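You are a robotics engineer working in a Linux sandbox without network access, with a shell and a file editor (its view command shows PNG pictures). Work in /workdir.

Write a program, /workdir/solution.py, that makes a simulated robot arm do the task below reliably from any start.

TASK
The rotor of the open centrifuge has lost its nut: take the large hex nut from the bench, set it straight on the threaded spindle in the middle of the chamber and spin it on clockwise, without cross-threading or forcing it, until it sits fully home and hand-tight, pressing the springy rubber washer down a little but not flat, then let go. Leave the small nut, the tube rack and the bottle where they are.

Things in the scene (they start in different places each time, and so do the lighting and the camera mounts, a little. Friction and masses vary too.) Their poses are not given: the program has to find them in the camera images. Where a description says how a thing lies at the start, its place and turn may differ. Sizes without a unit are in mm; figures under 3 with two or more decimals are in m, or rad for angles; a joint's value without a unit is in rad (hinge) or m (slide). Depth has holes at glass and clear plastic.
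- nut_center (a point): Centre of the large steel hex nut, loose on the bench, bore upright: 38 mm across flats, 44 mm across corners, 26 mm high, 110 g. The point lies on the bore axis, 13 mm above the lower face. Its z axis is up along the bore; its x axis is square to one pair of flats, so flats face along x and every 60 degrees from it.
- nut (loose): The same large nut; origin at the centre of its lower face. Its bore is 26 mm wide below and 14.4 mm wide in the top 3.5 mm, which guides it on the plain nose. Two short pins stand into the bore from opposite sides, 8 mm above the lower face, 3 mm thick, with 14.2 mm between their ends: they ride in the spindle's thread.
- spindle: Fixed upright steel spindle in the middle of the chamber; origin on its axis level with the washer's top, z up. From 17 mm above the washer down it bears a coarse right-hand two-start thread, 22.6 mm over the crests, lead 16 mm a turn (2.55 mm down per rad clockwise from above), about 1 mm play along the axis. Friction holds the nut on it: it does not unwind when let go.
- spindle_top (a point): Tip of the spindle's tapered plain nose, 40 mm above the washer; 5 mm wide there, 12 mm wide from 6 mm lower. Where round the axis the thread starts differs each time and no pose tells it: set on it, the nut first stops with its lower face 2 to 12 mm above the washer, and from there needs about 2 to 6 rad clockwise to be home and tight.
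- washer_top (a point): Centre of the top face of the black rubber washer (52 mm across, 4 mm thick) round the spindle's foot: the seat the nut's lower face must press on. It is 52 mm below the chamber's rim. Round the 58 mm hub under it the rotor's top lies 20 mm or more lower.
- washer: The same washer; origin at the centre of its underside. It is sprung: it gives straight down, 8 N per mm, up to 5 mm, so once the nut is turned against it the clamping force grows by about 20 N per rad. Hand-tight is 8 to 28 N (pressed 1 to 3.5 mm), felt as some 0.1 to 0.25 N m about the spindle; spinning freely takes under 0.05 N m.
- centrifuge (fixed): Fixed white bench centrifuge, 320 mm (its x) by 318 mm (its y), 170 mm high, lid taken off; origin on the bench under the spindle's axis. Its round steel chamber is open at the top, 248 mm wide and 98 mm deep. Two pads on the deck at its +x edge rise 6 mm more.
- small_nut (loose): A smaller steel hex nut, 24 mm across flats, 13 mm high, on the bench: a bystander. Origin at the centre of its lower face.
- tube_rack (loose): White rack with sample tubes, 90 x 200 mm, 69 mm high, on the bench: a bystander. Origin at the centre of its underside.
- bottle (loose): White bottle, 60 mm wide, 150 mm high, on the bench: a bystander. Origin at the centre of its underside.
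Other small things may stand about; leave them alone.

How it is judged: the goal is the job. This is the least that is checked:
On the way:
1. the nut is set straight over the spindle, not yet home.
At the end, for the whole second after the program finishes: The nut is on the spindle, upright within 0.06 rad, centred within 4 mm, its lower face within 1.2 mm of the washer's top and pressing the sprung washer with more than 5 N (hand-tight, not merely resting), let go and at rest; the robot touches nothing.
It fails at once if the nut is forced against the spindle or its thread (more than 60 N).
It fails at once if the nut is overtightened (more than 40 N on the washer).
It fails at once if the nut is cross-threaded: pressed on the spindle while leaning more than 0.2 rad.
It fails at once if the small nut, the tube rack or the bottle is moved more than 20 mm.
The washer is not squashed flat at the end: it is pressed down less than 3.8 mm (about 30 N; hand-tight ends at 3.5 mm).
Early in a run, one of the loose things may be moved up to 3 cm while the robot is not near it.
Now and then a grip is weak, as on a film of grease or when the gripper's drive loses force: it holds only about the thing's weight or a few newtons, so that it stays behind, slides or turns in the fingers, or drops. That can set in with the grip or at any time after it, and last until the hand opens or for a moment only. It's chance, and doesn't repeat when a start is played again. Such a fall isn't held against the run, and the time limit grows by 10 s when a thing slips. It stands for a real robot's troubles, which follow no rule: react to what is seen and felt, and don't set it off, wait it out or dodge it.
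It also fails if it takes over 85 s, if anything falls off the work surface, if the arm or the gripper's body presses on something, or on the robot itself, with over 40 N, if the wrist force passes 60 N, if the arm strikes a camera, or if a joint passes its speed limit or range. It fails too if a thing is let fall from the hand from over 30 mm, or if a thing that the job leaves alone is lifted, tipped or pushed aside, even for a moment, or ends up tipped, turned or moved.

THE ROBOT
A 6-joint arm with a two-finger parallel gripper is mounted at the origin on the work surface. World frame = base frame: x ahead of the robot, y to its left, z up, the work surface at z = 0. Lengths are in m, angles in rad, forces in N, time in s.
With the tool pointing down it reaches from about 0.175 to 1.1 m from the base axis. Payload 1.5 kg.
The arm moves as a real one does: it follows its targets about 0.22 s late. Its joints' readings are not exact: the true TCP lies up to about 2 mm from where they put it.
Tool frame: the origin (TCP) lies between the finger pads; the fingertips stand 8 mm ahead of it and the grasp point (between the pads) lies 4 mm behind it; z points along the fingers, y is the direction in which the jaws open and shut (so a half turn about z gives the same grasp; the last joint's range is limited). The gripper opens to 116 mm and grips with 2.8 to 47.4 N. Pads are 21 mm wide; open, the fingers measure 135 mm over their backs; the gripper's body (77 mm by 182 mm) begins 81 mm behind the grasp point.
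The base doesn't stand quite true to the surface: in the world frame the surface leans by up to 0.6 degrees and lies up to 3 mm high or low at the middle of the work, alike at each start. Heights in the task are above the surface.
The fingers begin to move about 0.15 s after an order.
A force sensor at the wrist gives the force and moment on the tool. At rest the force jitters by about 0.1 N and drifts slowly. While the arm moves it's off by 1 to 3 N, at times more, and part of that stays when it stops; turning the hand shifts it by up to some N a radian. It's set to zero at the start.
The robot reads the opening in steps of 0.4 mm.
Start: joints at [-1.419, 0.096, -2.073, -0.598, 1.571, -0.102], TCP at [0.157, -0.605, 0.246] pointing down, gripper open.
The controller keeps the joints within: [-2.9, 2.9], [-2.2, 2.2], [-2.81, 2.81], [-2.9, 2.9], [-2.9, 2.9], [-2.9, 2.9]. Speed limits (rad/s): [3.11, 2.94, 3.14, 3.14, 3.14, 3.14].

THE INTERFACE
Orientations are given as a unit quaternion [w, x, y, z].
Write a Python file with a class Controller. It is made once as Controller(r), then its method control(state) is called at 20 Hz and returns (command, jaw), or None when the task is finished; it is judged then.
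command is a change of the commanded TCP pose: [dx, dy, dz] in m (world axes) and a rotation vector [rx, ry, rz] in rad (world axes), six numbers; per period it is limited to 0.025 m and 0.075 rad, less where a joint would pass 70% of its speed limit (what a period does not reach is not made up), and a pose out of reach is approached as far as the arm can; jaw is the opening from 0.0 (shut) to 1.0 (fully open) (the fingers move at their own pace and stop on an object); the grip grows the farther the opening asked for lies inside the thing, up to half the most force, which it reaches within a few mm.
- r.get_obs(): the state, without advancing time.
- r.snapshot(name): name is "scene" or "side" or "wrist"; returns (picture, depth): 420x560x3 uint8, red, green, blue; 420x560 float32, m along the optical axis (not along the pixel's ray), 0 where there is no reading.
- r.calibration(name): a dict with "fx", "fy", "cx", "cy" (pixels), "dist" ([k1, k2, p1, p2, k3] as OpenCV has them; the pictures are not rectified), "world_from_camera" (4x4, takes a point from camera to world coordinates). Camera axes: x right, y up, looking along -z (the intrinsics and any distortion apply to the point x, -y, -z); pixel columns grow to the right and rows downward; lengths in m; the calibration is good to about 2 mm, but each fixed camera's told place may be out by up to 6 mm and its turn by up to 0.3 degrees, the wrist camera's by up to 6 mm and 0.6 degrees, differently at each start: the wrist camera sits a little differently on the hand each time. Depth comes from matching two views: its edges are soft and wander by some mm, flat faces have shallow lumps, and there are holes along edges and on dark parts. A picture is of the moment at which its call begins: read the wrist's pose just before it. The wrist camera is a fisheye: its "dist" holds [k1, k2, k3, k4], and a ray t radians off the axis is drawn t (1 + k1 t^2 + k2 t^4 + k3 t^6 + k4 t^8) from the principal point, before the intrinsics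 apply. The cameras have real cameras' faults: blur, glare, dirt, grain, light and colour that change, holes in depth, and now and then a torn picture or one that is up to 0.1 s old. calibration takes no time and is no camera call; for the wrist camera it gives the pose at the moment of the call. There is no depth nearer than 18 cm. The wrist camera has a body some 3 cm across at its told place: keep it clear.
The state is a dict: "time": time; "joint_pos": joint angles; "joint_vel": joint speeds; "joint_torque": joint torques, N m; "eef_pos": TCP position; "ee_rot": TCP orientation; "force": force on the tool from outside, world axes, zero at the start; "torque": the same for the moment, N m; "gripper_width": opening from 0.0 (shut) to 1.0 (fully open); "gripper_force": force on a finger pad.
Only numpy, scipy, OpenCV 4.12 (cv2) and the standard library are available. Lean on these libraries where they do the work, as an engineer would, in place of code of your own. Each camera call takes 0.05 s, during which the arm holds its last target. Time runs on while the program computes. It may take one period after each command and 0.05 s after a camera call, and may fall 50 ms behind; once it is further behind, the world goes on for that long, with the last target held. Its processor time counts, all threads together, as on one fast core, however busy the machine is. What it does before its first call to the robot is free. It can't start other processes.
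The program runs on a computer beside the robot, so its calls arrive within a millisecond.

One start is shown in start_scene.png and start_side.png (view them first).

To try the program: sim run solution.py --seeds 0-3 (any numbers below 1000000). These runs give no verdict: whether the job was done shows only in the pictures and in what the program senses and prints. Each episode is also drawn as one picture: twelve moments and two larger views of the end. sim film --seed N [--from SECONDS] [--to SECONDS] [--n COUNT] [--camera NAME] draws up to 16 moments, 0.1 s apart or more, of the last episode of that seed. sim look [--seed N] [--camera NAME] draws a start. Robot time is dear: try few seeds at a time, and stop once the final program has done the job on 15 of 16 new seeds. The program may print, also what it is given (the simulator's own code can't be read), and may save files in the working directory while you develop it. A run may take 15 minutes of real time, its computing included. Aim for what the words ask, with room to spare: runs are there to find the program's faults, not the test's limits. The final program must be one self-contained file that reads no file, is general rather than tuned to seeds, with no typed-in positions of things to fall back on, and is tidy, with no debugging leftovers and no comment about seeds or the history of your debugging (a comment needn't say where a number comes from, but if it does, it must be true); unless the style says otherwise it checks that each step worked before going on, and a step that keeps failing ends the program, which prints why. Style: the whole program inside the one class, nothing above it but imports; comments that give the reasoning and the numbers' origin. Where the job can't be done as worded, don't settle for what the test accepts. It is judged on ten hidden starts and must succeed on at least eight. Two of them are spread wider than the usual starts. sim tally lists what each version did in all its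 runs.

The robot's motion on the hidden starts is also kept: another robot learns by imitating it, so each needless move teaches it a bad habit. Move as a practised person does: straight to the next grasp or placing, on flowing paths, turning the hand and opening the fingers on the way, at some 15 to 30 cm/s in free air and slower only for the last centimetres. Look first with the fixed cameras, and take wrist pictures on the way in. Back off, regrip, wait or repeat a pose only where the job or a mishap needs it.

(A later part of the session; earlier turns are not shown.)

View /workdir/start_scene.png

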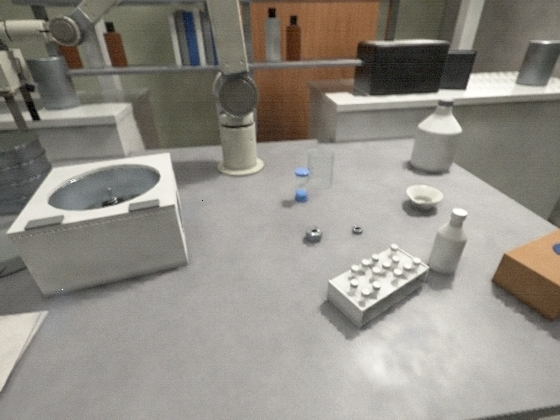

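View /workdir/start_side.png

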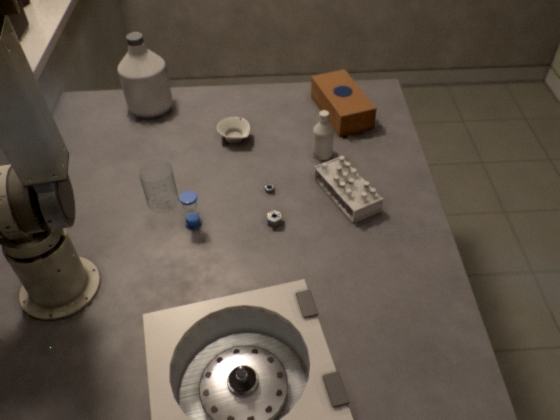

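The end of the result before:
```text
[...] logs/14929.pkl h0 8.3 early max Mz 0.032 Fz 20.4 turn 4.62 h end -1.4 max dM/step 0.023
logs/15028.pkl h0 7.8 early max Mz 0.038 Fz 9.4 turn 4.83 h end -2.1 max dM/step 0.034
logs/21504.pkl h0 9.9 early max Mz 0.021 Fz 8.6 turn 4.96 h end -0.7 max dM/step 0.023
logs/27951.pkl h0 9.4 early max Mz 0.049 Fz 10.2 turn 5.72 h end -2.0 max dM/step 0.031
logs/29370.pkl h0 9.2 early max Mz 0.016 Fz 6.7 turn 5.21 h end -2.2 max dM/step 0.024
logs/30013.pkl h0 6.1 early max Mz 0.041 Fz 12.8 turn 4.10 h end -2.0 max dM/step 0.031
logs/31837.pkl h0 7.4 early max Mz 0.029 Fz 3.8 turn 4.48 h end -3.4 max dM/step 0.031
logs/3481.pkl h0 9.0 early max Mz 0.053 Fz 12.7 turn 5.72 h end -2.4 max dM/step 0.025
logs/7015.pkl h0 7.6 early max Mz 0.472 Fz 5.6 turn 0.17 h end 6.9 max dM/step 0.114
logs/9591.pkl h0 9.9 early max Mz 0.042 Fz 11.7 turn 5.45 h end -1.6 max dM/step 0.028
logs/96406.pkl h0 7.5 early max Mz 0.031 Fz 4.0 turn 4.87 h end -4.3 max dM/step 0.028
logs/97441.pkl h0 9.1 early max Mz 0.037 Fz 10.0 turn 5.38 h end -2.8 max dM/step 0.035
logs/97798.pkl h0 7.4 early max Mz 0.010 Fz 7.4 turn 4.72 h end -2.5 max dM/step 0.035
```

```bash
cd /workdir && sed -n 1,520p solution.py
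```

```bash
cd /workdir && sed -n 520,1010p solution.py; cat ed.py dev_tail.py inj.py rd.py
```

```text
from collections import Counter

import cv2
import numpy as np
from scipy import ndimage
from scipy.optimize import approx_fprime
from scipy.spatial.transform import Rotation


class Controller:
    """Takes the large nut from the bench and screws it hand-tight onto the spindle.

    The fixed cameras give a height map with the nut and the centrifuge in it, good to one or two
    centimetres. The wrist camera refines both on the way, and calibrates itself as it passes the
    rotor. The nut is landed and tightened by feel.

    The job is a generator that yields one (command, jaw) per period. The hand's commanded pose is
    a position, a yaw that is never wrapped (about joint 1 less joint 6), and a lean that is zero
    unless the nut stands close by something tall. Gains and detection thresholds were set by trial.
    """

    DT = 0.05

    # Sizes from the task (m).
    NUT_HEIGHT, NUT_FLATS, NUT_CORNERS, BORE = 0.026, 0.038, 0.044, 0.0144
    DECK, PADS, CHAMBER_RADIUS, HUB_RADIUS = 0.170, 0.006, 0.124, 0.029
    WASHER_BELOW_DECK, TIP_ABOVE_WASHER = 0.052, 0.040
    LEAD = 0.016 / (2 * np.pi)
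    JAW_SPAN, FINGERTIP = 0.116, 0.008
    SIXTH = np.pi / 3
    # The rotor's ring of 12 holes, measured in wrist pictures and their depth.
    RING_RADIUS, RING_BELOW_DECK = 0.070, 0.076
    # Joint 1 trails the TCP's bearing: the start pose shows the tool 64 mm beside the arm's plane.
    SIDE_OFFSET = 0.064
    WRIST_RANGE = 2.86              # joint 6 stops at 2.9

    # The wrist camera. Fitting its seat finds it turned about the tool axis by this on average.
    CAMERA_TWIST = 0.017
    BODY_ROW = 252                  # the gripper's body fills the picture from about here down
    EDGE_STEP = 0.0007              # about half a pixel at the nut

    # Height maps: 4 mm cells over the arm's reach; UNSEEN marks cells without a reading.
    CELL, MAP_CORNER, MAP_SHAPE, UNSEEN = 0.004, np.array([0.0, -0.8]), (275, 400), -1.0

    SPEED, ACCEL = 0.28, 0.6        # in free air
    TURN_RATE, TURN_ACCEL = 1.4, 4.0    # a period allows 1.5 rad/s
    GRASP_HEIGHT = 0.016            # TCP over the nut's lower face: fingertips 8 mm above it
    BODY_CLEAR = 0.09               # this far above a grasp, the gripper's body is above the deck
    ANY_HEIGHT = 0.007              # mid-thread: the pads meet a nut that sits 0 to 12 mm high
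    APPROACH_GAP = 0.064            # 10 mm a side clear of the nut's corners
    RELEASE_GAP = 0.054             # 5 mm a side, where the nut's place is known
    GRIP_GAP = 0.026                # well inside the nut, for the full grip

    # Hand-tight is felt as 0.1 to 0.25 N m: aim at the middle. That span is 20 N, about a radian.
    # TIGHT_ENOUGH is still well inside it, and saves a regrip when the wrist's travel runs out.
    TIGHT, TIGHT_ENOUGH, TORQUE_PER_RAD = 0.17, 0.13, 0.2

    def __init__(self, r):
        cv2.setNumThreads(1)            # processor time counts for all threads together
        self.r = r
        self.steps = self.job()

    def control(self, state):
        self.state = state
        try:
            return next(self.steps, None)
        except RuntimeError as why:
            print(f"Giving up at {state['time']:.1f} s: {why}")
            return None

    # ------------------------------------------------------------------ the job

    def job(self):
        """Each step checks its own outcome and returns the step that has to follow."""
        self.wake_up()
        if not any(self.survey() for _ in range(3)):
            raise RuntimeError("the fixed cameras do not show both the centrifuge and the large nut")
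        step, tries = self.pick, Counter()
        while step:
            tries[step] += 1
            if tries[step] > 6:
                raise RuntimeError(f"the step '{step.__name__}' keeps failing")
            step = yield from step()

    def wake_up(self):
        """Takes the start pose as the commanded one and prepares the cameras."""
        self.pos, self.yaw = self.state["eef_pos"].copy(), self.hand_yaw()
        self.yaw_goal, self.turn_rate, self.gap = self.yaw, 0.0, self.JAW_SPAN
        self.lean = self.lean_goal = 0.0
        self.cal = {name: self.r.calibration(name) for name in ("scene", "side", "wrist")}
        self.told_mount = np.linalg.solve(self.hand_pose(self.state), self.cal["wrist"]["world_from_camera"])
        twist = Rotation.from_rotvec([0, 0, self.CAMERA_TWIST]).as_matrix()
        self.told_mount[:3] = twist @ self.told_mount[:3]
        self.mount = self.told_mount
        self.rays = {name: self.pixel_rays(name) for name in self.cal}
        lens = self.cal["wrist"]
        rows, columns = np.indices(self.rays["wrist"].shape[:2])
        self.wrist_middle = np.hypot(rows - lens["cy"], columns - lens["cx"]) < 1.05 * lens["fx"]
        self.rotor_views, self.free_wrenches = [], []
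        self.ruled_out = np.zeros(self.MAP_SHAPE, bool)
        self.last_picture, self.velocity = -1.0, np.zeros(3)

    def survey(self):
        """Finds the bench, the centrifuge and the nut with the fixed cameras."""
        clouds = [self.fixed_cloud(name) for name in ("scene", "side")]
        planes = [self.fit_bench(cloud) for cloud in clouds]
        self.bench = np.mean(planes, axis=0)
        self.surveyed_bench = self.bench.copy()
        self.map = np.maximum(*map(self.height_map, clouds, planes))
        # The centrifuge is a ring of deck with no deck inside it.
        deck = np.abs(self.map - self.DECK) < 0.01
        axis, ring = self.peak(self.ring_mean(deck, self.CHAMBER_RADIUS, 0.156)
                               - self.ring_mean(deck, 0, self.CHAMBER_RADIUS - 0.004))
        self.rotor = np.r_[axis, self.bench_z(axis) + self.DECK - self.RING_BELOW_DECK]
        place, likeness = self.peak(self.nut_likeness(self.map))
        self.nut, self.nut_level = np.r_[place, self.bench_z(place)], 0.0
        # In full view both score above 0.7. Either may be half hidden, and the wrist checks them.
        return ring > 0.3 and likeness > 0.15

    def pick(self):
        """Flies to the nut, looking on the way, and grips it by two flats."""
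        self.nut_views, self.nut_is_sure, self.room = [], False, 0.0
        span = np.hypot(*(self.nut - self.pos)[:2])
        # A long flight winds the wrist most of the way back. It stops 30 degrees short of the
        # roomiest yaw, so that lining up with the flats carries on in the same direction.
        wanted = self.wound_back() - 0.5 if span > 0.3 else self.yaw
        self.roomy_yaw = self.best_grasp(wanted + 0.15 * np.arange(-12, 13), wanted)[0]
        self.yaw_goal = self.roomy_yaw - self.SIXTH / 2 if span > 0.3 else self.yaw
        cruise = max(self.pos[2], self.nut[2] + 0.08, self.over_deck() if span > 0.05 else 0)
        self.plan(self.arch(self.grasp_point(), cruise, self.roomy_yaw))
        pictures = 0
        while not self.arrived():
            self.note_free_wrench()
            above = self.state["eef_pos"] - self.nut
            if np.hypot(*above[:2]) < 0.2:
                self.gap = self.APPROACH_GAP
                # Lower down the nut is too near for depth.
                if above[2] > 0.05 and self.picture_due(0.25):
                    pictures += 1
                    self.look_at_nut()
                    self.goal = self.grasp_point()
            elif self.rotor_in_view() and self.picture_due(0.25):
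                self.look_at_rotor()
            if pictures > 24:               # about twice what an approach takes
                if self.nut_is_sure:
                    raise RuntimeError("there is no room for the hand round the nut")
                if not self.nut_views:      # something of the nut's size, but without a bore
                    self.ruled_out |= self.cell_distances(self.nut) < 0.025
                return self.find_lost_nut
            yield self.advance(stop_short=self.approach_gate())
        yield from self.pause(0.1)
        firm = yield from self.grip()
        if not firm and self.has_nut():
            print("The grip is weak: taking it afresh.")
            yield from self.release()
            firm = yield from self.grip()
        if not firm:
            return self.find_lost_nut
        self.look_at_held_nut()
        return self.carry

    def approach_gate(self):
        """How far short of the nut the hand must stay for now; a gate once passed stays open."""
        # The body's corners lie 0.1 m from the axes it turns and leans about.
        swing = (0.1 * (abs(self.yaw_goal - self.yaw) + abs(self.lean_goal - self.lean))
                 + np.linalg.norm(self.goal - self.path[-1] - self.shift))
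        if self.left() > self.BODY_CLEAR - 1e-4 and not (self.nut_is_sure and swing < self.room - 0.002):
            return self.BODY_CLEAR
        # The fingers go down beside the nut only once they are lined up with it.
        if self.left() > 0.05 - 1e-4 and not (self.nut_is_sure and self.lined_up(0.003, 0.15)):
            return 0.05
        return 0.0

    def carry(self):
        """Takes the nut to just over the spindle's tip and finishes winding the wrist back."""
        # Leaning shifts joints 1 and 6 for the same yaw, so a leaning hand keeps a reserve.
        yaw = self.wound_back() - (0.3 if self.lean_goal else 0.0)
        over_tip = self.TIP_ABOVE_WASHER + 0.005
        cruise = max(self.over_deck() + self.GRASP_HEIGHT, self.pos[2] + 0.02)
        self.plan(self.arch(self.on_spindle(over_tip, yaw), cruise, yaw, 0.06))
        # The nut goes no lower until two pictures from over the chamber agree with the fit.
        earlier, pictures, sure = len(self.rotor_views), 0, False
        while not (sure and self.left() < 0.01 and self.lined_up(0.001, 0.05)):
            if not self.has_nut():
                return self.find_lost_nut
            self.note_free_wrench()
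            # No turning until the hand has risen clear of what stands round the nut.
            self.yaw_goal = yaw if self.along > min(self.BODY_CLEAR, self.left()) else self.yaw
            if (np.hypot(*(self.state["eef_pos"] - self.rotor)[:2]) < 0.06
                    and self.picture_due(0.2)):
                pictures += 1
                if self.look_at_rotor():
                    self.goal = self.on_spindle(over_tip, yaw)
                    sure = np.sum(self.view_weights[earlier:] > 0.6) >= 2
                if pictures > 12 and not sure:
                    raise RuntimeError("the wrist camera cannot place the spindle")
            yield self.advance()
        return self.land

    def land(self):
        """Lowers the nut over the spindle's nose until its pins rest on the thread."""
        self.fit_wrench_bias()
        wrench, self.give, waited = np.zeros(6), np.zeros((2, 3)), 0
        height = self.nut_height(self.pos)
        while True:
            reached = self.nut_height(self.state["eef_pos"])
            # The thread stops the nut above the washer; if it has not, the nut is slipping.
            if not self.has_nut() or height < -0.004:
                return (yield from self.regrip_at(self.ANY_HEIGHT))
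            if reached > 0.035:         # the pins have not come down to the tip yet
                self.note_free_wrench()
                self.fit_wrench_bias()
            wrench += 0.6 * (self.wrench() - wrench)
            # Brushing the nose's cone pushes mostly sideways; the thread pushes up. Above the
            # thread's 12 mm the arm moves faster, and the sensor may be 3 N off.
            if wrench[2] > min((5.0 if reached > 0.014 else 2.0) + 0.6 * np.hypot(*wrench[:2]), 8.0):
                break
            # Near, slow views are the surest, and until 17 mm the nut still has room to shift.
            if 0.025 < reached < 0.045 and self.picture_due(0.3):
                self.look_at_rotor()
            # 6 mm/s where the thread can be met, so that the arm's lag adds little force.
            speed = np.clip(0.006 + 4 * (height - 0.013), 0.006, 0.045)
            # The tip finds its way between the pins from 4.6 mm off: let the arm settle first.
            astray = np.hypot(*(self.state["eef_pos"] - self.pos)[:2])
            if reached > 0.035 and height < 0.036 and astray > 0.002 and waited < 10:
                speed, waited = 0.01, waited + 1
            height -= speed * self.DT
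            yield self.feel_along_spindle(height, 0.0, wrench)
        # Even a nut that has slid to the fingertips meets the thread lower than this.
        if reached > 0.029:
            print("The nut stands on the spindle's tip: lifting it to look again.")
            return self.carry
        # Take back the part of the descent that the lagging arm has not yet made.
        yield self.feel_along_spindle(max(height, reached - 0.0015), 0.0, wrench)
        return self.regrip if self.lean_goal else self.screw

    def screw(self):
        """Turns the nut clockwise down the thread until the torque says hand-tight."""
        rate, wrench, loose = 0.0, np.zeros(6), 0
        while True:
            loose = 0 if self.grip_is_firm() else loose + 1
            if loose >= 3:
                return self.regrip
            wrench += 0.6 * (self.wrench() - wrench)
            # The arm lags, so part of the turn still wanted is already on its way.
            under_way = self.hand_yaw() - self.yaw
            missing = (self.TIGHT - self.tightness(wrench)) / self.TORQUE_PER_RAD - under_way
            room = self.yaw - self.state["joint_pos"][0] + self.WRIST_RANGE
            if min(missing, room) <= 0:
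                break
            rate = min(rate + 2.5 * self.DT, self.TURN_RATE, 0.2 + 3 * min(missing, room))
            # Follow the lead, resting lightly on the thread. The joints stick when they reverse,
            # so back up only from a real push. The floor keeps the fingertips off the washer.
            sink = max(self.LEAD * rate + 0.0004 * (1.0 - wrench[2]), min(0.0003 * (7.0 - wrench[2]), 0))
            height = max(self.nut_height(self.pos) - sink * self.DT, -0.007)
            yield self.feel_along_spindle(height, -rate * self.DT, wrench)
        # Judge the torque once the arm has caught up.
        torques = []
        for _ in range(5):
            yield self.move()
            torques.append(self.tightness(self.wrench()))
        self.torque = np.mean(torques[2:])
        if not self.grip_is_firm():
            return self.regrip
        if self.torque > self.TIGHT_ENOUGH:
            return self.let_go
        return self.screw if room > 0.2 else self.turn_back

    def turn_needed(self, height):
        """The way down the thread, 0.4 rad of play, 0.9 rad of tightening and a reserve."""
        return max(height, -0.001) / self.LEAD + 1.7

    def turn_back(self):
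        """The wrist's travel is used up: lets go, turns back by whole flats and grips again."""
        needed = self.turn_needed(self.nut_height(self.state["eef_pos"]))
        yield from self.release()
        flats = np.clip(np.round(needed / self.SIXTH), 1, 5)
        yield from self.hand_to(self.nut_height(self.pos), self.yaw + flats * self.SIXTH)
        return (yield from self.grip_on_spindle())

    def regrip(self):
        """Grips afresh at the hand's present height, or at mid-thread if that is lower."""
        return (yield from self.regrip_at(min(self.nut_height(self.pos), self.ANY_HEIGHT)))

    def regrip_at(self, height):
        """After a slip or a leaning grasp: lets go, looks how the flats lie and grips upright."""
        print(f"Taking a fresh grip on the spindle at {self.state['time']:.1f} s.")
        yield from self.release()
        if self.lean_goal:
            upright = [0, 0, self.grasp_point()[2] - self.nut[2], 1]
            self.lean_goal, self.held_in_camera = 0.0, np.linalg.solve(self.mount, upright)
        yield from self.hand_to(height, self.yaw)
        # A loose nut may spin down the thread by its own weight: watch until it stands still.
        top, before = self.on_axis(self.NUT_HEIGHT), None
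        for _ in range(10):
            vote = self.flat_vote(*self.edges(self.picture(), top, 0.004))
            if before is not None and abs(np.angle(vote * np.conj(before))) / 6 < 0.04:
                break
            before = vote
            yield from self.pause(0.1)
        yaws = self.across_flats(vote)
        # The nearest flats that leave the wrist travel enough, or else as much as there is.
        yaws = yaws[yaws < self.wound_back()]
        wanted = max(self.yaw, self.wound_back() - 2 * self.WRIST_RANGE + self.turn_needed(height / 2))
        yield from self.hand_to(height, yaws[np.argmin(np.abs(yaws - wanted))])
        return (yield from self.grip_on_spindle())

    def hand_to(self, height, yaw):
        """Moves the open hand along and about the spindle."""
        self.yaw_goal, self.turn_rate = yaw, 0.0
        while self.misturn() > 0.002 or abs(height - self.nut_height(self.pos)) > 0.0002:
            self.note_free_wrench()
            now = self.nut_height(self.pos)
            yield self.feel_along_spindle(now + np.clip(height - now, -0.003, 0.003),
                                          self.turn_step(self.DT), np.zeros(6))
        for _ in range(10):
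            yield self.move()
            self.note_free_wrench()
            if abs(self.hand_yaw() - yaw) < 0.06 and abs(self.state["eef_pos"][2] - self.pos[2]) < 0.003:
                break

    def grip_on_spindle(self):
        """Zeroes the force sensor while the hand is still free, then grips."""
        self.fit_wrench_bias(zero_from=3)
        if (yield from self.grip()):
            return self.screw
        return self.regrip if self.has_nut() else self.find_lost_nut

    def let_go(self):
        """Opens the hand, lifts it clear of the spindle and checks that the nut is seated."""
        yield from self.release()
        self.yaw_goal = self.yaw
        self.plan(np.array([self.pos, self.pos + [0, 0, 0.06]]))
        while not self.arrived():
            yield self.advance()
        # A second picture guards against a stale one. No reading leaves the torque's word standing.
        for _ in range(2):
            yield from self.pause(0.2)
            height = self.height_on_spindle(self.picture())
            if not height > 0.0015:
                print(f"The nut is home: {self.torque:.3f} N m, washer pressed {-1e3 * height:.1f} mm by depth.")
                return None
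        print("The nut stands clear of the washer: going back to it.")
        return self.return_to_spindle

    def find_lost_nut(self):
        """Stops, and looks with all cameras for the nut on the bench, the rotor and the deck."""
        print(f"The nut is not in the hand at {self.state['time']:.1f} s: looking for it.")
        yield from self.brake()
        yield from self.release()
        in_chamber = np.hypot(*(self.pos - self.rotor)[:2]) < self.CHAMBER_RADIUS
        # High enough for the wrist camera's depth.
        rise = (self.over_deck() if in_chamber else self.nut[2] + 0.08) - self.pos[2]
        if rise > 0.005:
            self.yaw_goal = self.yaw
            self.plan(np.array([self.pos, self.pos + [0, 0, rise]]))
            while not self.arrived():
                yield self.advance()
        radius = self.cell_distances(self.rotor)
        on_rotor = self.DECK - self.RING_BELOW_DECK
        shelves = ((0.0, radius > 0.16), (self.DECK, (radius > self.CHAMBER_RADIUS) & (radius < 0.22)),
                   (on_rotor, (radius > self.HUB_RADIUS + 0.012) & (radius < 0.09)))
        for _ in range(3):
            yield from self.pause(0.25)
            view = self.picture()
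            clouds = [self.fixed_cloud(name) for name in ("scene", "side")]
            planes = [self.fit_bench(cloud) for cloud in clouds] + [self.bench]
            clouds.append(self.wrist_cloud(view))
            # Leave the hand itself out of the map.
            tips = self.state["eef_pos"] - [0, 0, self.FINGERTIP + 0.01]
            clouds = [c[(c[:, 2] < tips[2]) | (np.hypot(*(c - tips)[:, :2].T) > 0.1)] for c in clouds]
            heights = np.max(list(map(self.height_map, clouds, planes)), axis=0)
            found = [(*self.peak(self.nut_likeness(heights - level) * (where & ~self.ruled_out)), level)
                     for level, where in shelves]
            place, likeness, level = max(found, key=lambda f: f[1])
            if in_chamber and self.height_on_spindle(view) > -0.01:
                return self.return_to_spindle
            if likeness > 0.35:
                self.nut, self.nut_level = np.r_[place, self.bench_z(place) + level], level
                return self.pick
        raise RuntimeError("the nut is nowhere to be seen standing upright")

    def return_to_spindle(self):
        """The nut is loose on the spindle: goes down round it with the hand open."""
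        self.give, self.yaw_goal = np.zeros((2, 3)), min(self.yaw, self.wound_back() - 0.3)
        self.plan(self.arch(self.on_spindle(0.03, self.yaw_goal), self.pos[2], self.yaw_goal, 0.06))
        while not self.arrived():
            yield self.advance()
        return (yield from self.regrip_at(self.ANY_HEIGHT))

    # ------------------------------------------------------------------ gripper

    def opening(self):
        return self.state["gripper_width"] * self.JAW_SPAN

    def has_nut(self):
        return self.NUT_FLATS - 0.002 < self.opening() < self.NUT_CORNERS + 0.001

    def grip_is_firm(self):
        """A nut that turns in the fingers prises them apart; a full grip reads 23.7 N."""
        return (self.has_nut() and self.opening() < self.gripped_at + 0.0011
                and self.state["gripper_force"] > 12)

    def grip(self):
        """Shuts the jaws; true once they press firmly on two flats."""
        self.gap, still = self.GRIP_GAP, 0
        for period in range(30):
            before = self.opening()
            yield self.move()
            # 2.5 mm over the flats' width is a nut 7 degrees askew.
            self.gripped_at = min(self.opening(), self.NUT_FLATS + 0.0014)
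            if self.grip_is_firm():
                return True
            still = still + 1 if abs(self.opening() - before) < 0.0002 else 0
            if period > 6 and still >= 3:
                break
        return False

    def release(self):
        self.gap = self.RELEASE_GAP
        for _ in range(30):
            yield self.move()
            if self.opening() > self.NUT_CORNERS + 0.003:
                return
        raise RuntimeError("the gripper does not open")

    # ------------------------------------------------------------------ geometry

    def hand_yaw(self):
        """Exact from the jaws' direction, which stays level; the joints tell which whole turn."""
        rough = self.state["joint_pos"][0] - self.state["joint_pos"][5]
        jaws = self.hand_pose(self.state)[:3, 1]
        return rough + np.angle((1j * jaws[0] - jaws[1]) * np.exp(-1j * rough))

    @staticmethod
    def hand_pose(state):
        pose = np.eye(4)
        pose[:3, :3] = Rotation.from_quat(state["ee_rot"], scalar_first=True).as_matrix()
        pose[:3, 3] = state["eef_pos"]
        return pose

    @staticmethod
    def tool_axes(yaw, lean):
        """Pointing down, tipped by `lean` about the jaws' axis toward the wrist camera's side."""
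        return Rotation.from_euler("ZYX", [yaw, lean, np.pi]).as_matrix()

    def base_angle(self, point):
        return np.arctan2(point[1], point[0]) - np.arcsin(self.SIDE_OFFSET / np.hypot(*point[:2]))

    def bench_z(self, xy):
        return xy @ self.bench[:2] + self.bench[2]

    def bench_normal(self):
        return np.r_[-self.bench[:2], 1.0]

    def grasp_point(self):
        """Wrist and fixed cameras are about equally unsure of the bench's height: go halfway."""
        surveyed = np.r_[self.nut[:2], 1] @ self.surveyed_bench + self.nut_level
        dip = 0.006 * abs(self.lean_goal)       # of the fingertips' lower corner, when leaning
        return np.r_[self.nut[:2], (self.nut[2] + surveyed) / 2 + self.GRASP_HEIGHT + dip]

    def wound_back(self):
        """The yaw over the spindle that leaves the wrist's whole travel for screwing."""
        return self.base_angle(self.rotor) + self.WRIST_RANGE

    def over_deck(self):
        """A height 22 mm clear of the centrifuge's pads, the tallest thing on the way."""
        return self.rotor[2] + self.RING_BELOW_DECK + self.PADS + 0.022

    def on_axis(self, height):
        """The point on the spindle's axis `height` above the washer."""
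        rise = self.RING_BELOW_DECK - self.WASHER_BELOW_DECK + height
        return self.rotor + rise * self.bench_normal()

    def on_spindle(self, height, yaw):
        """The TCP that holds the nut's lower face there."""
        return self.on_axis(height) - self.tool_axes(yaw, self.lean) @ (self.mount @ self.held_in_camera)[:3]

    def across_flats(self, vote):
        """The yaws at which the jaws, which shut along the tool's y, meet two flats squarely."""
        return np.angle(vote) / 6 + np.pi / 2 + self.SIXTH * np.arange(-7, 7)

    def nut_height(self, tcp):
        return tcp[2] - self.on_spindle(0.0, 0.0)[2]

    # ------------------------------------------------------------------ motion

    def move(self, step=(0, 0, 0), turn=0.0):
        """One period's command, kept inside its limits so that self.pos stays the true target."""
        step = np.asarray(step, float)
        step = step * min(1.0, 0.022 / max(np.linalg.norm(step), 1e-9))
        # Joint 6 has to make up for joint 1 too, and is held to 0.11 rad a period.
        swing = self.base_angle(self.pos + step) - self.base_angle(self.pos)
        turn = np.clip(np.clip(turn, swing - 0.095, swing + 0.095), -0.07, 0.07)
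        before = self.tool_axes(self.yaw, self.lean)
        self.pos, self.velocity, self.yaw = self.pos + step, step / self.DT, self.yaw + turn
        self.lean += np.clip(0.3 * (self.lean_goal - self.lean), -0.025, 0.025)
        rotation = Rotation.from_matrix(self.tool_axes(self.yaw, self.lean) @ before.T)
        return np.r_[step, rotation.as_rotvec()], self.gap / self.JAW_SPAN

    def pause(self, seconds):
        for _ in range(round(seconds / self.DT)):
            yield self.move()

    def brake(self):
        """Comes to a stop in a straight line, within a quarter of a second."""
        speed = np.linalg.norm(self.velocity)
        direction = self.velocity / max(speed, 1e-9)
        for slower in np.arange(min(speed, self.SPEED) - 0.06, 0, -0.06):
            yield self.move(direction * slower * self.DT)

    def feel_along_spindle(self, height, turn, wrench):
        """Moves the nut along and about the spindle's axis, giving way to side forces over 2 N."""
        # An error in the spindle's place stays put in the world; one in the nut's place turns with
        # the hand. Both are learned slowly, since a quick answer makes the sticky joints hunt.
        axes, side = self.tool_axes(self.yaw + turn, 0.0), np.r_[wrench[:2], 0.0]
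        push = side * (1 - 2.0 / max(np.linalg.norm(side), 2.0)) * self.DT
        self.give += [0.00015 * push, 0.0003 * push @ axes]
        target = self.on_spindle(height, self.yaw + turn) + self.give[0] + axes @ self.give[1]
        return self.move(target - self.pos, turn)
```

```text
        return self.move(target - self.pos, turn)

    def arch(self, end, cruise, end_yaw, last_bend=None):
        """Up, across at the cruising height and down, with the widest bends that are clear."""
        start, free_space = self.pos, self.free_space()
        span = np.hypot(*(end - start)[:2])
        along = np.r_[(end - start)[:2] / max(span, 1e-6), 0]
        up, t = np.array([0, 0, 1.0]), np.linspace(0, 1, 25)[:, None]

        def bend(foot, direction, yaw, widths):
            corner = np.r_[foot[:2], max(cruise, foot[2])]
            # The lowest 5 cm stay vertical, to clear the nut and what stands next to it.
            low = foot + up * min(0.05, 0.4 * (corner[2] - foot[2]))
            for width in widths:
                curve = ((1 - t) ** 2 * low + 2 * t * (1 - t) * corner
                         + t ** 2 * (corner + direction * min(width, span / 2)))
                # Clear by 5 cm, since a thing may get moved by 3, or no tighter than straight up.
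                hand = self.hand_points(yaw, self.lean)
                bent = curve[4:22:3, None]
                straight = foot + up * (bent[..., 2:] - foot[2])
                if np.all(self.clearance(free_space, bent + hand)
                          > np.minimum(0.05, self.clearance(free_space, straight + hand) - 0.003)):
                    break
            return np.vstack([foot, curve])

        widths = (0.25, 0.15, 0.08, 0.02)
        rise = bend(start, along, self.yaw, widths) if cruise > start[2] + 0.002 else [start]
        fall = bend(end, -along, end_yaw, [last_bend] if last_bend else widths)
        return np.vstack([rise, fall[::-1]])

    def plan(self, points):
        """Starts a path. Its end may be moved on the way by setting self.goal."""
        lengths = np.r_[0, np.cumsum(np.linalg.norm(np.diff(points, axis=0), axis=1))]
        self.marks = np.linspace(0, lengths[-1], 200)
        self.path = np.column_stack([np.interp(self.marks, lengths, c) for c in points.T])
        # Slow for bends, and early enough before them.
        heading = np.gradient(self.path, self.marks, axis=0)
        curvature = np.linalg.norm(np.gradient(heading, self.marks, axis=0), axis=1)
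        limit = np.minimum(self.SPEED ** 2, 1.5 * self.ACCEL / (curvature + 1e-6))
        braking = 2 * self.ACCEL * self.marks
        self.limit = np.sqrt(np.minimum.accumulate((limit + braking)[::-1])[::-1] - braking)
        self.goal, self.shift = points[-1].copy(), np.zeros(3)
        self.along, self.speed, self.turn_rate = 0.0, 0.0, 0.0
        self.clock = self.r.get_obs()["time"] - self.DT

    def left(self):
        return self.marks[-1] - self.along

    def misturn(self):
        return max(abs(self.yaw_goal - self.yaw), abs(self.lean_goal - self.lean))

    def lined_up(self, distance, angle):
        return np.linalg.norm(self.goal - self.path[-1] - self.shift) < distance and self.misturn() < angle

    def arrived(self):
        return self.left() < 1e-5 and self.lined_up(0.0003, 0.005)

    def advance(self, stop_short=0.0):
        """One step along the path; time spent on a picture is made up, so the motion flows on."""
        now = self.r.get_obs()["time"]
        dt, self.clock = np.clip(now - self.clock, self.DT, 0.085), now
        room = max(self.left() - stop_short, 0.0)
        self.speed = min(self.speed + self.ACCEL * dt, np.interp(self.along, self.marks, self.limit),
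                         np.sqrt(self.ACCEL * room), 0.03 + 3.0 * room)
        self.along += min(self.speed * dt, room)
        self.shift += (self.goal - self.path[-1] - self.shift) * min(1.0, 7 * dt)
        target = [np.interp(self.along, self.marks, c) for c in self.path.T] + self.shift
        return self.move(target - self.pos, self.turn_step(dt))

    def turn_step(self, dt):
        """This period's share of a smooth turn to the yaw goal."""
        miss, change = self.yaw_goal - self.yaw, self.TURN_ACCEL * dt
        wanted = min(self.TURN_RATE, np.sqrt(self.TURN_ACCEL * abs(miss)), abs(miss) / self.DT)
        self.turn_rate += np.clip(np.sign(miss) * wanted - self.turn_rate, -change, change)
        return self.turn_rate * self.DT

    # ------------------------------------------------------------------ room for the hand

    def free_space(self):
        """Heights above the nut's seat, and for each a map of the distance to things that tall."""
        heights = cv2.medianBlur(cv2.morphologyEx(self.map, cv2.MORPH_CLOSE, np.ones((2, 2))), 3)
        # A patch that no camera reads may be glassware: count it as tall as a beaker.
        unseen = ndimage.binary_opening(heights == self.UNSEEN, iterations=2)
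        heights = np.where(unseen, 0.12, heights) - self.nut_level
        # The fixed cameras smear the nut itself over some 5 cm, the wrist camera much less.
        itself = self.cell_distances(self.nut) < (0.032 if self.nut_views else 0.05)
        heights[itself & (unseen | (heights < self.NUT_HEIGHT + 0.012))] = 0
        levels = np.arange(0.008, 0.18, 0.012)
        maps = [cv2.distanceTransform((heights < level).astype(np.uint8), cv2.DIST_L2, 5) for level in levels]
        # What reaches one level may reach almost to the next.
        return self.nut[2] + levels + 0.008, np.minimum(np.array(maps), 100) * self.CELL

    def hand_points(self, yaw, lean):
        """Points on the underside of the hand, from the TCP, in world axes.

        Seen in the fixed cameras' depth, the 77 mm of the gripper's body are a slab of 44 mm and
        a lump on the side away from the wrist camera.
        """
        gap = self.APPROACH_GAP / 2
        # One half of the hand: a finger, its carriage, the slab and the lump.
        half = [(x, gap + y, z) for x in (-0.0105, 0.0105) for y in (0, 0.012)
                for z in (self.FINGERTIP, -0.03, -0.06)]
        half += [(x, gap + 0.04, -0.085) for x in (-0.015, 0.015)]
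        half += [(x, y, -0.095) for x in (-0.022, 0.022) for y in (0, 0.03, 0.06, 0.091)]
        half += [(-0.056, 0, -0.085), (-0.056, 0.018, -0.085), (-0.04, 0.055, -0.09)]
        camera = self.mount[:3, 3] + [(x, y, 0.016) for x in (-0.016, 0.016) for y in (-0.016, 0.016)]
        return np.vstack([half, np.multiply(half, [1, -1, 1]), camera]) @ self.tool_axes(yaw, lean).T

    def clearance(self, free_space, points):
        """Least distance to any mapped thing, for each set of points."""
        tops, maps = free_space
        cells = np.rint((points[..., :2] - self.MAP_CORNER) / self.CELL).astype(int)
        cells = np.clip(cells, 0, np.subtract(self.MAP_SHAPE, 1))
        beside = np.moveaxis(maps[:, cells[..., 0], cells[..., 1]], 0, -1)
        return np.hypot(beside, np.maximum(points[..., 2:] - tops, 0)).min(axis=(-2, -1))

    def best_grasp(self, yaws, preferred):
        """The (yaw, lean, clearance) that best trades room for the hand against needless motion."""
        options = np.array([(yaw, lean) for yaw in yaws for lean in (0, 0.2, -0.2, 0.35, -0.35)
                            if abs(self.base_angle(self.nut) - yaw) < self.WRIST_RANGE - 0.1 - abs(lean)])
        hands = self.grasp_point() + np.array([self.hand_points(*option) for option in options])
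        room = self.clearance(self.free_space(), hands)
        # Turning by one flat pays below some 17 mm of room. Leaning, which is for a nut close by
        # the centrifuge's wall, costs a regrip and pays below some 12 mm.
        lean = np.abs(options[:, 1])
        cost = np.exp(-room / 0.012) + 0.15 * np.abs(options[:, 0] - preferred) + 0.2 * (lean > 0) + 0.3 * lean
        best = cost.argmin()
        return *options[best], room[best]

    # ------------------------------------------------------------------ force

    def raw_wrench(self):
        return np.r_[self.state["force"], self.state["torque"]]

    def yaw_terms(self):
        return np.array([1.0, np.cos(self.hand_yaw()), np.sin(self.hand_yaw())])

    def note_free_wrench(self):
        self.free_wrenches.append((np.r_[self.yaw_terms(), self.has_nut()], self.raw_wrench(), self.lean))

    def fit_wrench_bias(self, zero_from=8):
        """The sensor's error is a sinusoid of the hand's yaw: learn it from the moves in free air."""
        terms, readings, leans = map(np.array, zip(*self.free_wrenches))
        upright = np.abs(leans) < 0.02
        # The fourth term takes up the nut's weight; the last few samples set the zero.
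        self.bias = np.linalg.lstsq(terms[upright], readings[upright], rcond=None)[0][:3]
        self.bias[0] += np.mean((readings - terms[:, :3] @ self.bias)[-zero_from:], axis=0)

    def wrench(self):
        return self.raw_wrench() - self.yaw_terms() @ self.bias

    @staticmethod
    def tightness(wrench):
        """The torque less the friction caused by the hand's own push: about 3 mN m a newton."""
        return wrench[5] - 0.003 * (max(np.hypot(*wrench[:2]) - 2, 0) + max(wrench[2] - 4, 0))

    # ------------------------------------------------------------------ cameras and height maps

    def lens(self, name):
        c = self.cal[name]
        return np.array([[c["fx"], 0, c["cx"]], [0, c["fy"], c["cy"]], [0, 0, 1]]), np.asarray(c["dist"])

    def pixel_rays(self, name):
        """Each pixel's ray at unit depth, in camera axes; undistorted on a coarse grid for speed."""
        grid = np.dstack(np.meshgrid(np.arange(-2.5, 564, 4), np.arange(-2.5, 424, 4)))
        undistort = cv2.fisheye.undistortPoints if name == "wrist" else cv2.undistortPoints
        flat = undistort(grid.reshape(-1, 1, 2), *self.lens(name)).reshape(grid.shape)
        flat = cv2.resize(flat.astype(np.float32), None, fx=4, fy=4)[4:424, 4:564]
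        return np.dstack([flat[..., 0], -flat[..., 1], -np.ones_like(flat[..., 0])])

    def fixed_cloud(self, name):
        depth = self.r.snapshot(name)[1]
        camera = self.cal[name]["world_from_camera"].astype(np.float32)
        seen = depth > 0
        return (self.rays[name][seen] * depth[seen, None]) @ camera[:3, :3].T + camera[:3, 3]

    @staticmethod
    def fit_bench(cloud):
        """The bench as z = a x + b y + c, which takes up the camera's own height and tilt errors."""
        points = cloud[::23]
        points = points[(np.abs(points[:, 2]) < 0.025) & (np.hypot(*points[:, :2].T) < 1.0)]
        terms, z = np.c_[points[:, :2], np.ones(len(points))], points[:, 2]
        keep = np.ones(len(z), bool)
        for tolerance in (0.01, 0.006, 0.004, 0.004):
            plane = np.linalg.lstsq(terms[keep], z[keep], rcond=None)[0]
            keep = np.abs(terms @ plane - z) < tolerance
        return plane

    def height_map(self, cloud, plane):
        """The highest reading over each cell; what is well above the centrifuge is the arm."""
        heights = (cloud[:, 2] - cloud[:, :2] @ plane[:2] - plane[2]).astype(np.float32)
        i, j = np.rint((cloud[:, :2] - self.MAP_CORNER) / self.CELL).astype(int).T
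        keep = ((i >= 0) & (i < self.MAP_SHAPE[0]) & (j >= 0) & (j < self.MAP_SHAPE[1])
                & (heights > -0.02) & (heights < 0.22))
        grid = np.full(self.MAP_SHAPE, self.UNSEEN, np.float32)
        np.maximum.at(grid.ravel(), i[keep] * self.MAP_SHAPE[1] + j[keep], heights[keep])
        return grid

    def ring_mean(self, mask, inner, outer):
        n = int(outer / self.CELL) + 1
        radius = np.hypot(*np.mgrid[-n:n + 1, -n:n + 1]) * self.CELL
        ring = ((radius >= inner) & (radius <= outer)).astype(np.float32)
        return cv2.filter2D(mask.astype(np.float32), -1, ring / ring.sum(), borderType=cv2.BORDER_CONSTANT)

    def peak(self, scores):
        cell = np.unravel_index(scores.argmax(), scores.shape)
        return self.MAP_CORNER + np.array(cell) * self.CELL, scores[cell]

    def cell_distances(self, point):
        x, y = (self.MAP_CORNER[k] + self.CELL * np.arange(self.MAP_SHAPE[k]) - point[k] for k in (0, 1))
        return np.hypot(x[:, None], y)

    def nut_likeness(self, heights):
        """Near 1 on a patch of the nut's size and height that stands free."""
        return (self.ring_mean(np.abs(heights - self.NUT_HEIGHT) < 0.008, 0, 0.02)
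                - self.ring_mean(heights > self.NUT_HEIGHT + 0.01, 0, 0.026)
                - 1.5 * self.ring_mean(heights > 0.016, 0.03, 0.04))

    # ------------------------------------------------------------------ wrist camera

    def picture_due(self, interval):
        return self.state["time"] - self.last_picture >= interval - 1e-3

    def picture(self):
        state = self.r.get_obs()
        colour, depth = self.r.snapshot("wrist")
        self.last_picture = state["time"]
        # Logarithms make contrast independent of the light.
        grey = np.log(cv2.cvtColor(colour, cv2.COLOR_RGB2GRAY).astype(np.float32) + 8)
        return {"hand": self.hand_pose(state), "grey": grey, "depth": depth,
                "free": self.free_of_hand(state["gripper_width"] * self.JAW_SPAN, depth.shape),
                "speed": np.linalg.norm(state["joint_vel"][:3])}

    def free_of_hand(self, gap, shape):
        """1 where the wrist picture shows neither the gripper's body nor a finger."""
        free = np.ones(shape, np.uint8)
        free[self.BODY_ROW:] = 0
        for side in (-1, 1):
            corners = np.array([[x, side * (gap / 2 + y), z] for x in (-0.012, 0.012)
                                for y in (-0.001, 0.012) for z in (-0.085, self.FINGERTIP)])
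            outline = cv2.convexHull(np.rint(self.project(corners, self.mount)).astype(np.int32))
            cv2.fillConvexPoly(free, outline, 0)
        return free

    def wrist_cloud(self, view):
        """World points within about 55 degrees of the wrist camera's axis, without the fingers."""
        camera, rays, depth = view["hand"] @ self.mount, self.rays["wrist"], view["depth"]
        # Depth smears some pixels beyond a finger's outline.
        seen = (depth > 0) & (cv2.erode(view["free"], np.ones((11, 11))) > 0) & self.wrist_middle
        return (rays[seen] * depth[seen, None]) @ camera[:3, :3].T + camera[:3, 3]

    def project(self, points, camera):
        """Pixels in the wrist picture, for points in the frame that `camera` is given in."""
        local = (points.reshape(-1, 3) - camera[:3, 3]) @ camera[:3, :3]
        flat = local[:, :2] * [1, -1] / np.maximum(-local[:, 2:], 1e-3)
        pixels = cv2.fisheye.distortPoints(flat[:, None], *self.lens("wrist"))
        return pixels.reshape(*points.shape[:-1], 2).astype(np.float32)

    def overhead(self, view, centre, n, step):
        """The picture as seen from straight above in a level plane: rows along x, columns along y.

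        Also returns where the hand does not hide that plane.
        """
        offsets = np.dstack(np.mgrid[-n:n + 1, -n:n + 1]) * step
        points = centre + np.dstack([offsets, offsets @ self.bench[:2]])
        pixels = self.project(points, view["hand"] @ self.mount)
        return (cv2.remap(view["grey"], pixels, None, cv2.INTER_CUBIC),
                cv2.remap(view["free"], pixels, None, cv2.INTER_NEAREST) > 0)
< truncated lines 269-278 >
... return k[:, None] + 1j * k, slope / (np.abs(slope) + 0.04)

    @staticmethod
    def flat_vote(place, slope):
        """A hexagon's edges face six ways, so their sixth powers agree: six times a flat's angle."""
        outward = np.cos(np.angle(slope) - np.angle(place)) ** 2 > 0.6
        outline = slope[(np.abs(place) > 0.013) & (np.abs(place) < 0.023) & outward]
        weight = np.abs(outline) ** 2
        return np.sum(weight * np.exp(6j * np.angle(outline))) / (weight.sum() + 1e-9)

    def measure_nut(self, view, top, reach):
        """The centre of the nut's top face within `reach` of `top`, and its flat vote; or None."""
        # Seen aslant, the bore's dark part is centred halfway down its 3.5 mm lip.
        place, slope = self.edges(view, top - [0, 0, 0.00175], reach)
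        # The bore is a dark spot: brightness rises outward all round its edge.
        k = np.arange(-18, 19) * self.EDGE_STEP
        spoke = k[:, None] + 1j * k
        ring = np.exp(-((np.abs(spoke) - 1.05 * self.BORE / 2) / 0.0015) ** 2)
        ring = ring / ring.sum() * np.exp(1j * np.angle(spoke))
        score = sum(cv2.filter2D(part(slope).astype(np.float32), -1, part(ring))
                    for part in (np.real, np.imag)) * (np.abs(place) < reach)
        if score.max() < 0.3:
            return None
        excess = score - 0.7 * score.max()
        spots, _ = ndimage.label(excess > 0)
        centre = np.average(place, weights=excess * (spots == spots.flat[score.argmax()]))
        return top + [centre.real, centre.imag, 0], self.flat_vote(place - centre, slope)

    def look_at_nut(self):
        """Updates the nut's place, its surroundings and the grasp from a wrist picture."""
        view = self.picture()
        cloud = self.wrist_cloud(view)
        distance = np.hypot(*(cloud - self.nut)[:, :2].T)
        height = (cloud - self.nut) @ self.bench_normal()
        around = (distance < 0.07) & (np.abs(height) < 0.012)
        if around.sum() < 100:
            return
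        # Heights are reckoned from the surface round the nut, as this picture has it.
        floor = self.nut[2] + np.median(height[around])
        bench = self.bench + [0, 0, floor - self.nut_level - self.bench_z(self.nut[:2])]
        heights = self.height_map(cloud[distance < 0.2], bench)
        # The nut may have been moved 3 cm since the survey, which is itself over 1 cm uncertain.
        nearby = self.cell_distances(self.nut) < 0.06
        place, likeness = self.peak(self.nut_likeness(heights - self.nut_level) * nearby)
        if likeness < 0.3:
            if not self.nut_views:
                return
            place = self.nut[:2]
        found = self.measure_nut(view, np.r_[place, floor + self.NUT_HEIGHT], 0.01)
        if found is None:
            return
        foot, earlier = found[0] - [0, 0, self.NUT_HEIGHT], self.nut_views[-2:]
        self.nut_views.append((foot, found[1]))
        # A jump is a stale picture or a moved nut: believe it once a second picture agrees.
        self.nut_is_sure = any(np.linalg.norm(foot - other) < 0.004 for other, _ in earlier)
        if earlier and not self.nut_is_sure:
            return
        self.nut, self.bench = foot, bench
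        self.map = np.where(heights > self.UNSEEN, heights, self.map)
        # Later pictures are nearer and count for more.
        yaws = self.across_flats(sum(vote * 1.5 ** i for i, (_, vote) in enumerate(self.nut_views)))
        if not earlier or self.left() > self.BODY_CLEAR - 1e-4:
            preferred = self.yaw_goal if earlier else self.roomy_yaw
            self.yaw_goal, self.lean_goal, self.room = self.best_grasp(yaws, preferred)
        else:
            self.yaw_goal = yaws[np.argmin(np.abs(yaws - self.yaw_goal))]

    def look_at_held_nut(self):
        """Notes where the gripped nut sits, as the wrist camera sees it.

        Kept in the camera's axes, the place stays right when the camera's seat is refined.
        """
        view = self.picture()
        top = self.nut + [0, 0, self.NUT_HEIGHT]
        found = self.measure_nut(view, top, 0.007)
        foot = (found[0] if found else top) - [0, 0, self.NUT_HEIGHT]
        self.held_in_camera = np.linalg.solve(view["hand"] @ self.mount, np.r_[foot, 1])

    def height_on_spindle(self, view):
        """Height over the washer of the lower face of a nut on the spindle, by the wrist's depth.

        A bare spindle shows the washer instead of the nut's top, and so reads far below zero.
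        """
        cloud = self.wrist_cloud(view) - self.on_axis(self.NUT_HEIGHT)
        ring = np.abs(np.hypot(*cloud[:, :2].T) - 0.015) < 0.003
        return np.median(cloud[ring, 2]) if ring.sum() > 15 else np.nan

    def rotor_in_view(self):
        """True if the rotor lies ahead of the gripper's body and is not seen too slantwise."""
        camera = self.hand_pose(self.state) @ self.mount
        to_rotor = self.rotor - camera[:3, 3]
        return (np.hypot(*to_rotor[:2]) < -1.4 * to_rotor[2]
                and self.project(self.rotor, camera)[1] < 245)

    def look_at_rotor(self):
        """Finds the rotor's ring of holes, which is centred on the spindle, in a wrist picture."""
        view = self.picture()
        camera = view["hand"] @ self.mount
        n, step, w = 115, 0.001, 7
        patch, free = self.overhead(view, self.rotor, n, step)
        # A hole is a spot that is darker than its surroundings in every direction.
        soft = cv2.GaussianBlur(patch, (0, 0), 3)
        xx, yy, xy = (cv2.Sobel(soft, -1, *order) for order in ((2, 0), (0, 2), (1, 1)))
        spot = (xx + yy) / 2 - np.hypot((xx - yy) / 2, xy)
        free = cv2.erode(free.astype(np.uint8), np.ones((2 * w + 1,) * 2), borderValue=0) > 0
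        peaks = np.argwhere((spot == ndimage.maximum_filter(spot, w)) & (spot > 0.01) & free)
        if len(peaks) < 5:
            return False
        disc = cv2.getStructuringElement(cv2.MORPH_ELLIPSE, (2 * w + 1,) * 2)
        dark = cv2.morphologyEx(patch, cv2.MORPH_BLACKHAT, disc)
        spots = []
        for i, j in peaks:
            window = dark[i - w:i + w + 1, j - w:j + w + 1] * disc
            weight = np.clip(window - 0.35 * window.max(), 0, 0.35 * window.max()) + 1e-9
            spots.append(np.add(ndimage.center_of_mass(weight), (i - w - n, j - w - n)))
        spots = np.array(spots) @ [step, 1j * step]
        # Try centres one ring radius from each spot: at the right one the spots lie 30 degrees apart.
        centres = (spots[:, None] + self.RING_RADIUS * np.exp(2j * np.pi * np.arange(90) / 90)).ravel()
        centres = np.r_[0, centres[np.abs(centres) < 0.038]]
        spokes = spots - centres[:, None]
        votes = np.exp(-((np.abs(spokes) - self.RING_RADIUS) / 0.004) ** 2 + 12j * np.angle(spokes)).sum(1)
        best = np.abs(votes).argmax()
        phase = np.angle(votes[best]) / 12
        angles = phase + np.round((np.angle(spokes[best]) - phase) / (np.pi / 6)) * np.pi / 6
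        terms = np.c_[np.ones(len(spots)), np.exp(1j * angles)]
        fit = np.array([centres[best], self.RING_RADIUS])
        for tolerance in (0.007, 0.003, 0.0015):
            good = np.abs(terms @ fit - spots) < tolerance
            if good.sum() < 5:
                return False
            fit = np.linalg.lstsq(terms[good], spots[good], rcond=None)[0]
        if abs(abs(fit[1]) - self.RING_RADIUS) > 0.003:
            return False
        xy = np.c_[spots[good].real, spots[good].imag]
        holes = self.rotor + np.c_[xy, xy @ self.bench[:2]]
        # The flat white deck gives the ring's height, unless it is too near for depth.
        cloud = self.wrist_cloud(view)[::3] - self.rotor
        height, radius = cloud @ self.bench_normal(), np.hypot(*cloud[:, :2].T)
        deck = (np.abs(radius - 0.14) < 0.012) & (np.abs(height - self.RING_BELOW_DECK) < 0.012)
        on_deck = np.full(3, np.nan)
        if deck.sum() > 20 and camera[2, 3] - self.rotor[2] - self.RING_BELOW_DECK > 0.19:
            on_deck = cloud[deck].mean(0) + self.rotor
            on_deck[2] += np.median(height[deck]) - height[deck].mean()
        self.rotor_views.append({"hand": view["hand"], "speed": view["speed"],
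                                 "angles": angles[good] + np.angle(fit[1]),
                                 "rays": (holes - camera[:3, 3]) @ camera[:3, :3],
                                 "deck": (on_deck - camera[:3, 3]) @ camera[:3, :3]})
        self.fit_rotor_and_mount()
        return True

    def fit_rotor_and_mount(self):
        """Fits the rotor's place and the wrist camera's true seat to all views of the rotor.

        The camera's error turns with the hand while the rotor stays put, so views at different
        yaws tell them apart. That matters: the camera may be 6 mm off, and the nut has only
        1.2 mm of play on the spindle's nose.
        """
        views, normal = self.rotor_views, self.bench_normal()
        hands, decks, speeds = (np.array([v[key] for v in views]) for key in ("hand", "deck", "speed"))
        rays = np.vstack([v["rays"] for v in views])
        spokes = self.RING_RADIUS * np.exp(1j * np.concatenate([v["angles"] for v in views]))
        owner = np.concatenate([np.full(len(v["rays"]), i) for i, v in enumerate(views)])
        view_mean = (owner == np.arange(len(views))[:, None]) / np.bincount(owner)[:, None]
        # A view is less sure the farther off it was taken and the faster the arm was moving.
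        sigma = 0.0003 + 0.004 * np.hypot(*(hands[:, :2, 3] - self.rotor[:2]).T) + 0.001 * speeds
        # Unknowns, with their expected sizes: the camera's shift and turn, and the rotor's shift.
        spread = np.r_[0.004, 0.004, 0.003, 0.005, 0.005, 0.008, 0.05, 0.05, 0.02]

        def seat(x):
            mount = self.told_mount.copy()
            mount[:3, :3] = Rotation.from_rotvec(x[3:6]).as_matrix() @ mount[:3, :3]
            mount[:3, 3] += x[:3]
            return mount

        def misfit(x):
            """For each view, how far its holes and its deck lie from where they should."""
            cameras = hands @ seat(x)
            turns, origins = cameras[:, :3, :3], cameras[:, :3, 3] - self.rotor - x[6:]
            sights = np.einsum("nij,nj->ni", turns[owner], rays)
            holes = origins[owner] - sights * ((origins[owner] @ normal) / (sights @ normal))[:, None]
            off = view_mean @ (holes[:, :2] @ [1, 1j] - spokes)
            height = (np.einsum("nij,nj->ni", turns, decks) + origins) @ normal - self.RING_BELOW_DECK
            return (np.c_[off.real, off.imag, np.nan_to_num(height) / 2] / sigma[:, None]).ravel()

        # The errors are small, so one linearisation serves. A stale picture is off by centimetres
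        # in x and y at once: reweighting takes the whole view's vote away.
        x, weights = np.zeros(9), np.ones(len(views))
        start, jacobian = misfit(x), approx_fprime(x, misfit, 1e-4)
        for _ in range(12):
            w = np.repeat(weights, 3)
            x = np.linalg.lstsq(np.vstack([jacobian * w[:, None], np.diag(1 / spread)]),
                                np.r_[-start * w, np.zeros(9)], rcond=None)[0]
            weights = 1 / np.sqrt(1 + ((start + jacobian @ x).reshape(-1, 3) ** 2).sum(1) / 3)
        self.mount, self.rotor, self.view_weights = seat(x), self.rotor + x[6:], weights
s=open('solution.py').read()
def cut(a,b,new):
    global s
    i=s.index(a);j=s.index(b,i) if b else len(s);s=s[:i]+new+s[j:]
def rep(a,b):
    global s
    assert s.count(a)==1,(s.count(a),a)
    s=s.replace(a,b)
def save(): open('solution.py','w').write(s)
np.set_printoptions(suppress=True)


import pickle as _pk
_Base = Controller
class _R:
    def __init__(s, r, out): s.r = r; s.out = out
    def get_obs(s): return s.r.get_obs()
    def calibration(s, n):
        c = s.r.calibration(n); s.out(('cal', n, c)); return c
    def snapshot(s, n):
        st = s.r.get_obs(); p = s.r.snapshot(n); s.out(('pic', n, st, p)); return p
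class Controller(_Base):
    def __init__(s, r):
        s.name = 'logs/%d.pkl' % (abs(r.calibration('side')['world_from_camera'][0, 3]) * 1e6 % 100000)
        print('log', s.name); s.f = open(s.name, 'wb')
        _Base.__init__(s, _R(r, s.out))
    def out(s, x): _pk.dump(x, s.f); s.f.flush()
    def control(s, st):
        c = _Base.control(s, st)
        g = s.steps; ph = []
        while g is not None and g.gi_frame: ph.append(g.gi_code.co_name); g = g.gi_yieldfrom
        s.out(('step', st, dict(pos=s.pos.copy(), yaw=s.yaw, gap=s.gap, ph=ph, w=s.wrench() if hasattr(s, 'bias') else np.zeros(6),
              h=s.nut_height(st['eef_pos']) if hasattr(s, 'held_in_camera') else 0, hc=s.nut_height(s.pos) if hasattr(s, 'held_in_camera') else 0)))
        return c
    def inject(s, st, ph):
        d = np.hypot(*(st['eef_pos'] - s.rotor)[:2])
        return COND
_Log = Controller
class Controller(_Log):
    fired = None
    def control(s, st):
        g = s.steps; ph = []
        while g is not None and g.gi_frame: ph.append(g.gi_code.co_name); g = g.gi_yieldfrom
        if s.fired is None and len(ph) > 1 and s.inject(st, ph): s.fired = st['time']; print('INJECT', st['time'], st['eef_pos'])
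        on = s.fired is not None and st['time'] < s.fired + 0.3
        if s.fired is not None and st['time'] < s.fired + 0.5: st = dict(st, gripper_width=0.0378 / .116, gripper_force=23.7)
        c = _Log.control(s, st)
        return (c[0], 0.041 / .116) if on and c else c
import pickle,numpy as np,sys
from plot import plot
def load(n):
    f=open(f'logs/{n}.pkl','rb');R=[]
    try:
        while 1:R.append(pickle.load(f))
    except EOFError:pass
    return R
if __name__=='__main__':
    S=[r for r in load(sys.argv[1]) if r[0]=='step'];mode=sys.argv[2]
    last=None
    for s in S:
        if s[2]['ph']!=last: last=s[2]['ph'];print(round(s[1]['time'],2),last[1:],end='; ')
    if mode=='s':
        k=[i for i,s in enumerate(S) if 'land' in s[2]['ph']][0];S=S[k:]
        k=[i for i,s in enumerate(S) if 'let_go' in s[2]['ph']];S=S[:k[0]+7] if k else S
    g=lambda k:np.array([s[1][k] for s in S]);e=lambda k:np.array([s[2][k] for s in S]);t=g('time');w=e('w')
    yaw=g('joint_pos')[:,0]-g('joint_pos')[:,5]
    if mode=='s':
        m=np.array(['land' not in p for p in e('ph')]) if 0 else np.array(['land' not in s[2]['ph'] and 'let_go' not in s[2]['ph'] for s in S])
        hel=(e('h')-(yaw-yaw[0])*.016/2/np.pi)*1e3;hel=np.clip(hel,hel[m].min()-.5,hel[m].max()+.5)
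        rows=[('yaw',np.c_[yaw,e('yaw')]),('h',np.clip(np.c_[e('h'),e('hc')]*1e3,-9,16)),('h-helix',hel),('Fz',w[:,2]),('Fxy',w[:,:2]),('Mz',w[:,5]),('gripF',g('gripper_force')),('w',np.minimum(g('gripper_width')*116,46))]
    else:
        v=np.gradient(g('eef_pos'),t,axis=0)
        rows=[('pos',g('eef_pos')),('vel',np.c_[v,np.linalg.norm(v,axis=1)]),('yaw',np.c_[yaw,e('yaw')]),('F',g('force')),('gripF',g('gripper_force')),('w',g('gripper_width')*116)]
    plot(t,rows,sys.argv[3] if len(sys.argv)>3 else 'a.png',W=1300,h=150)
```

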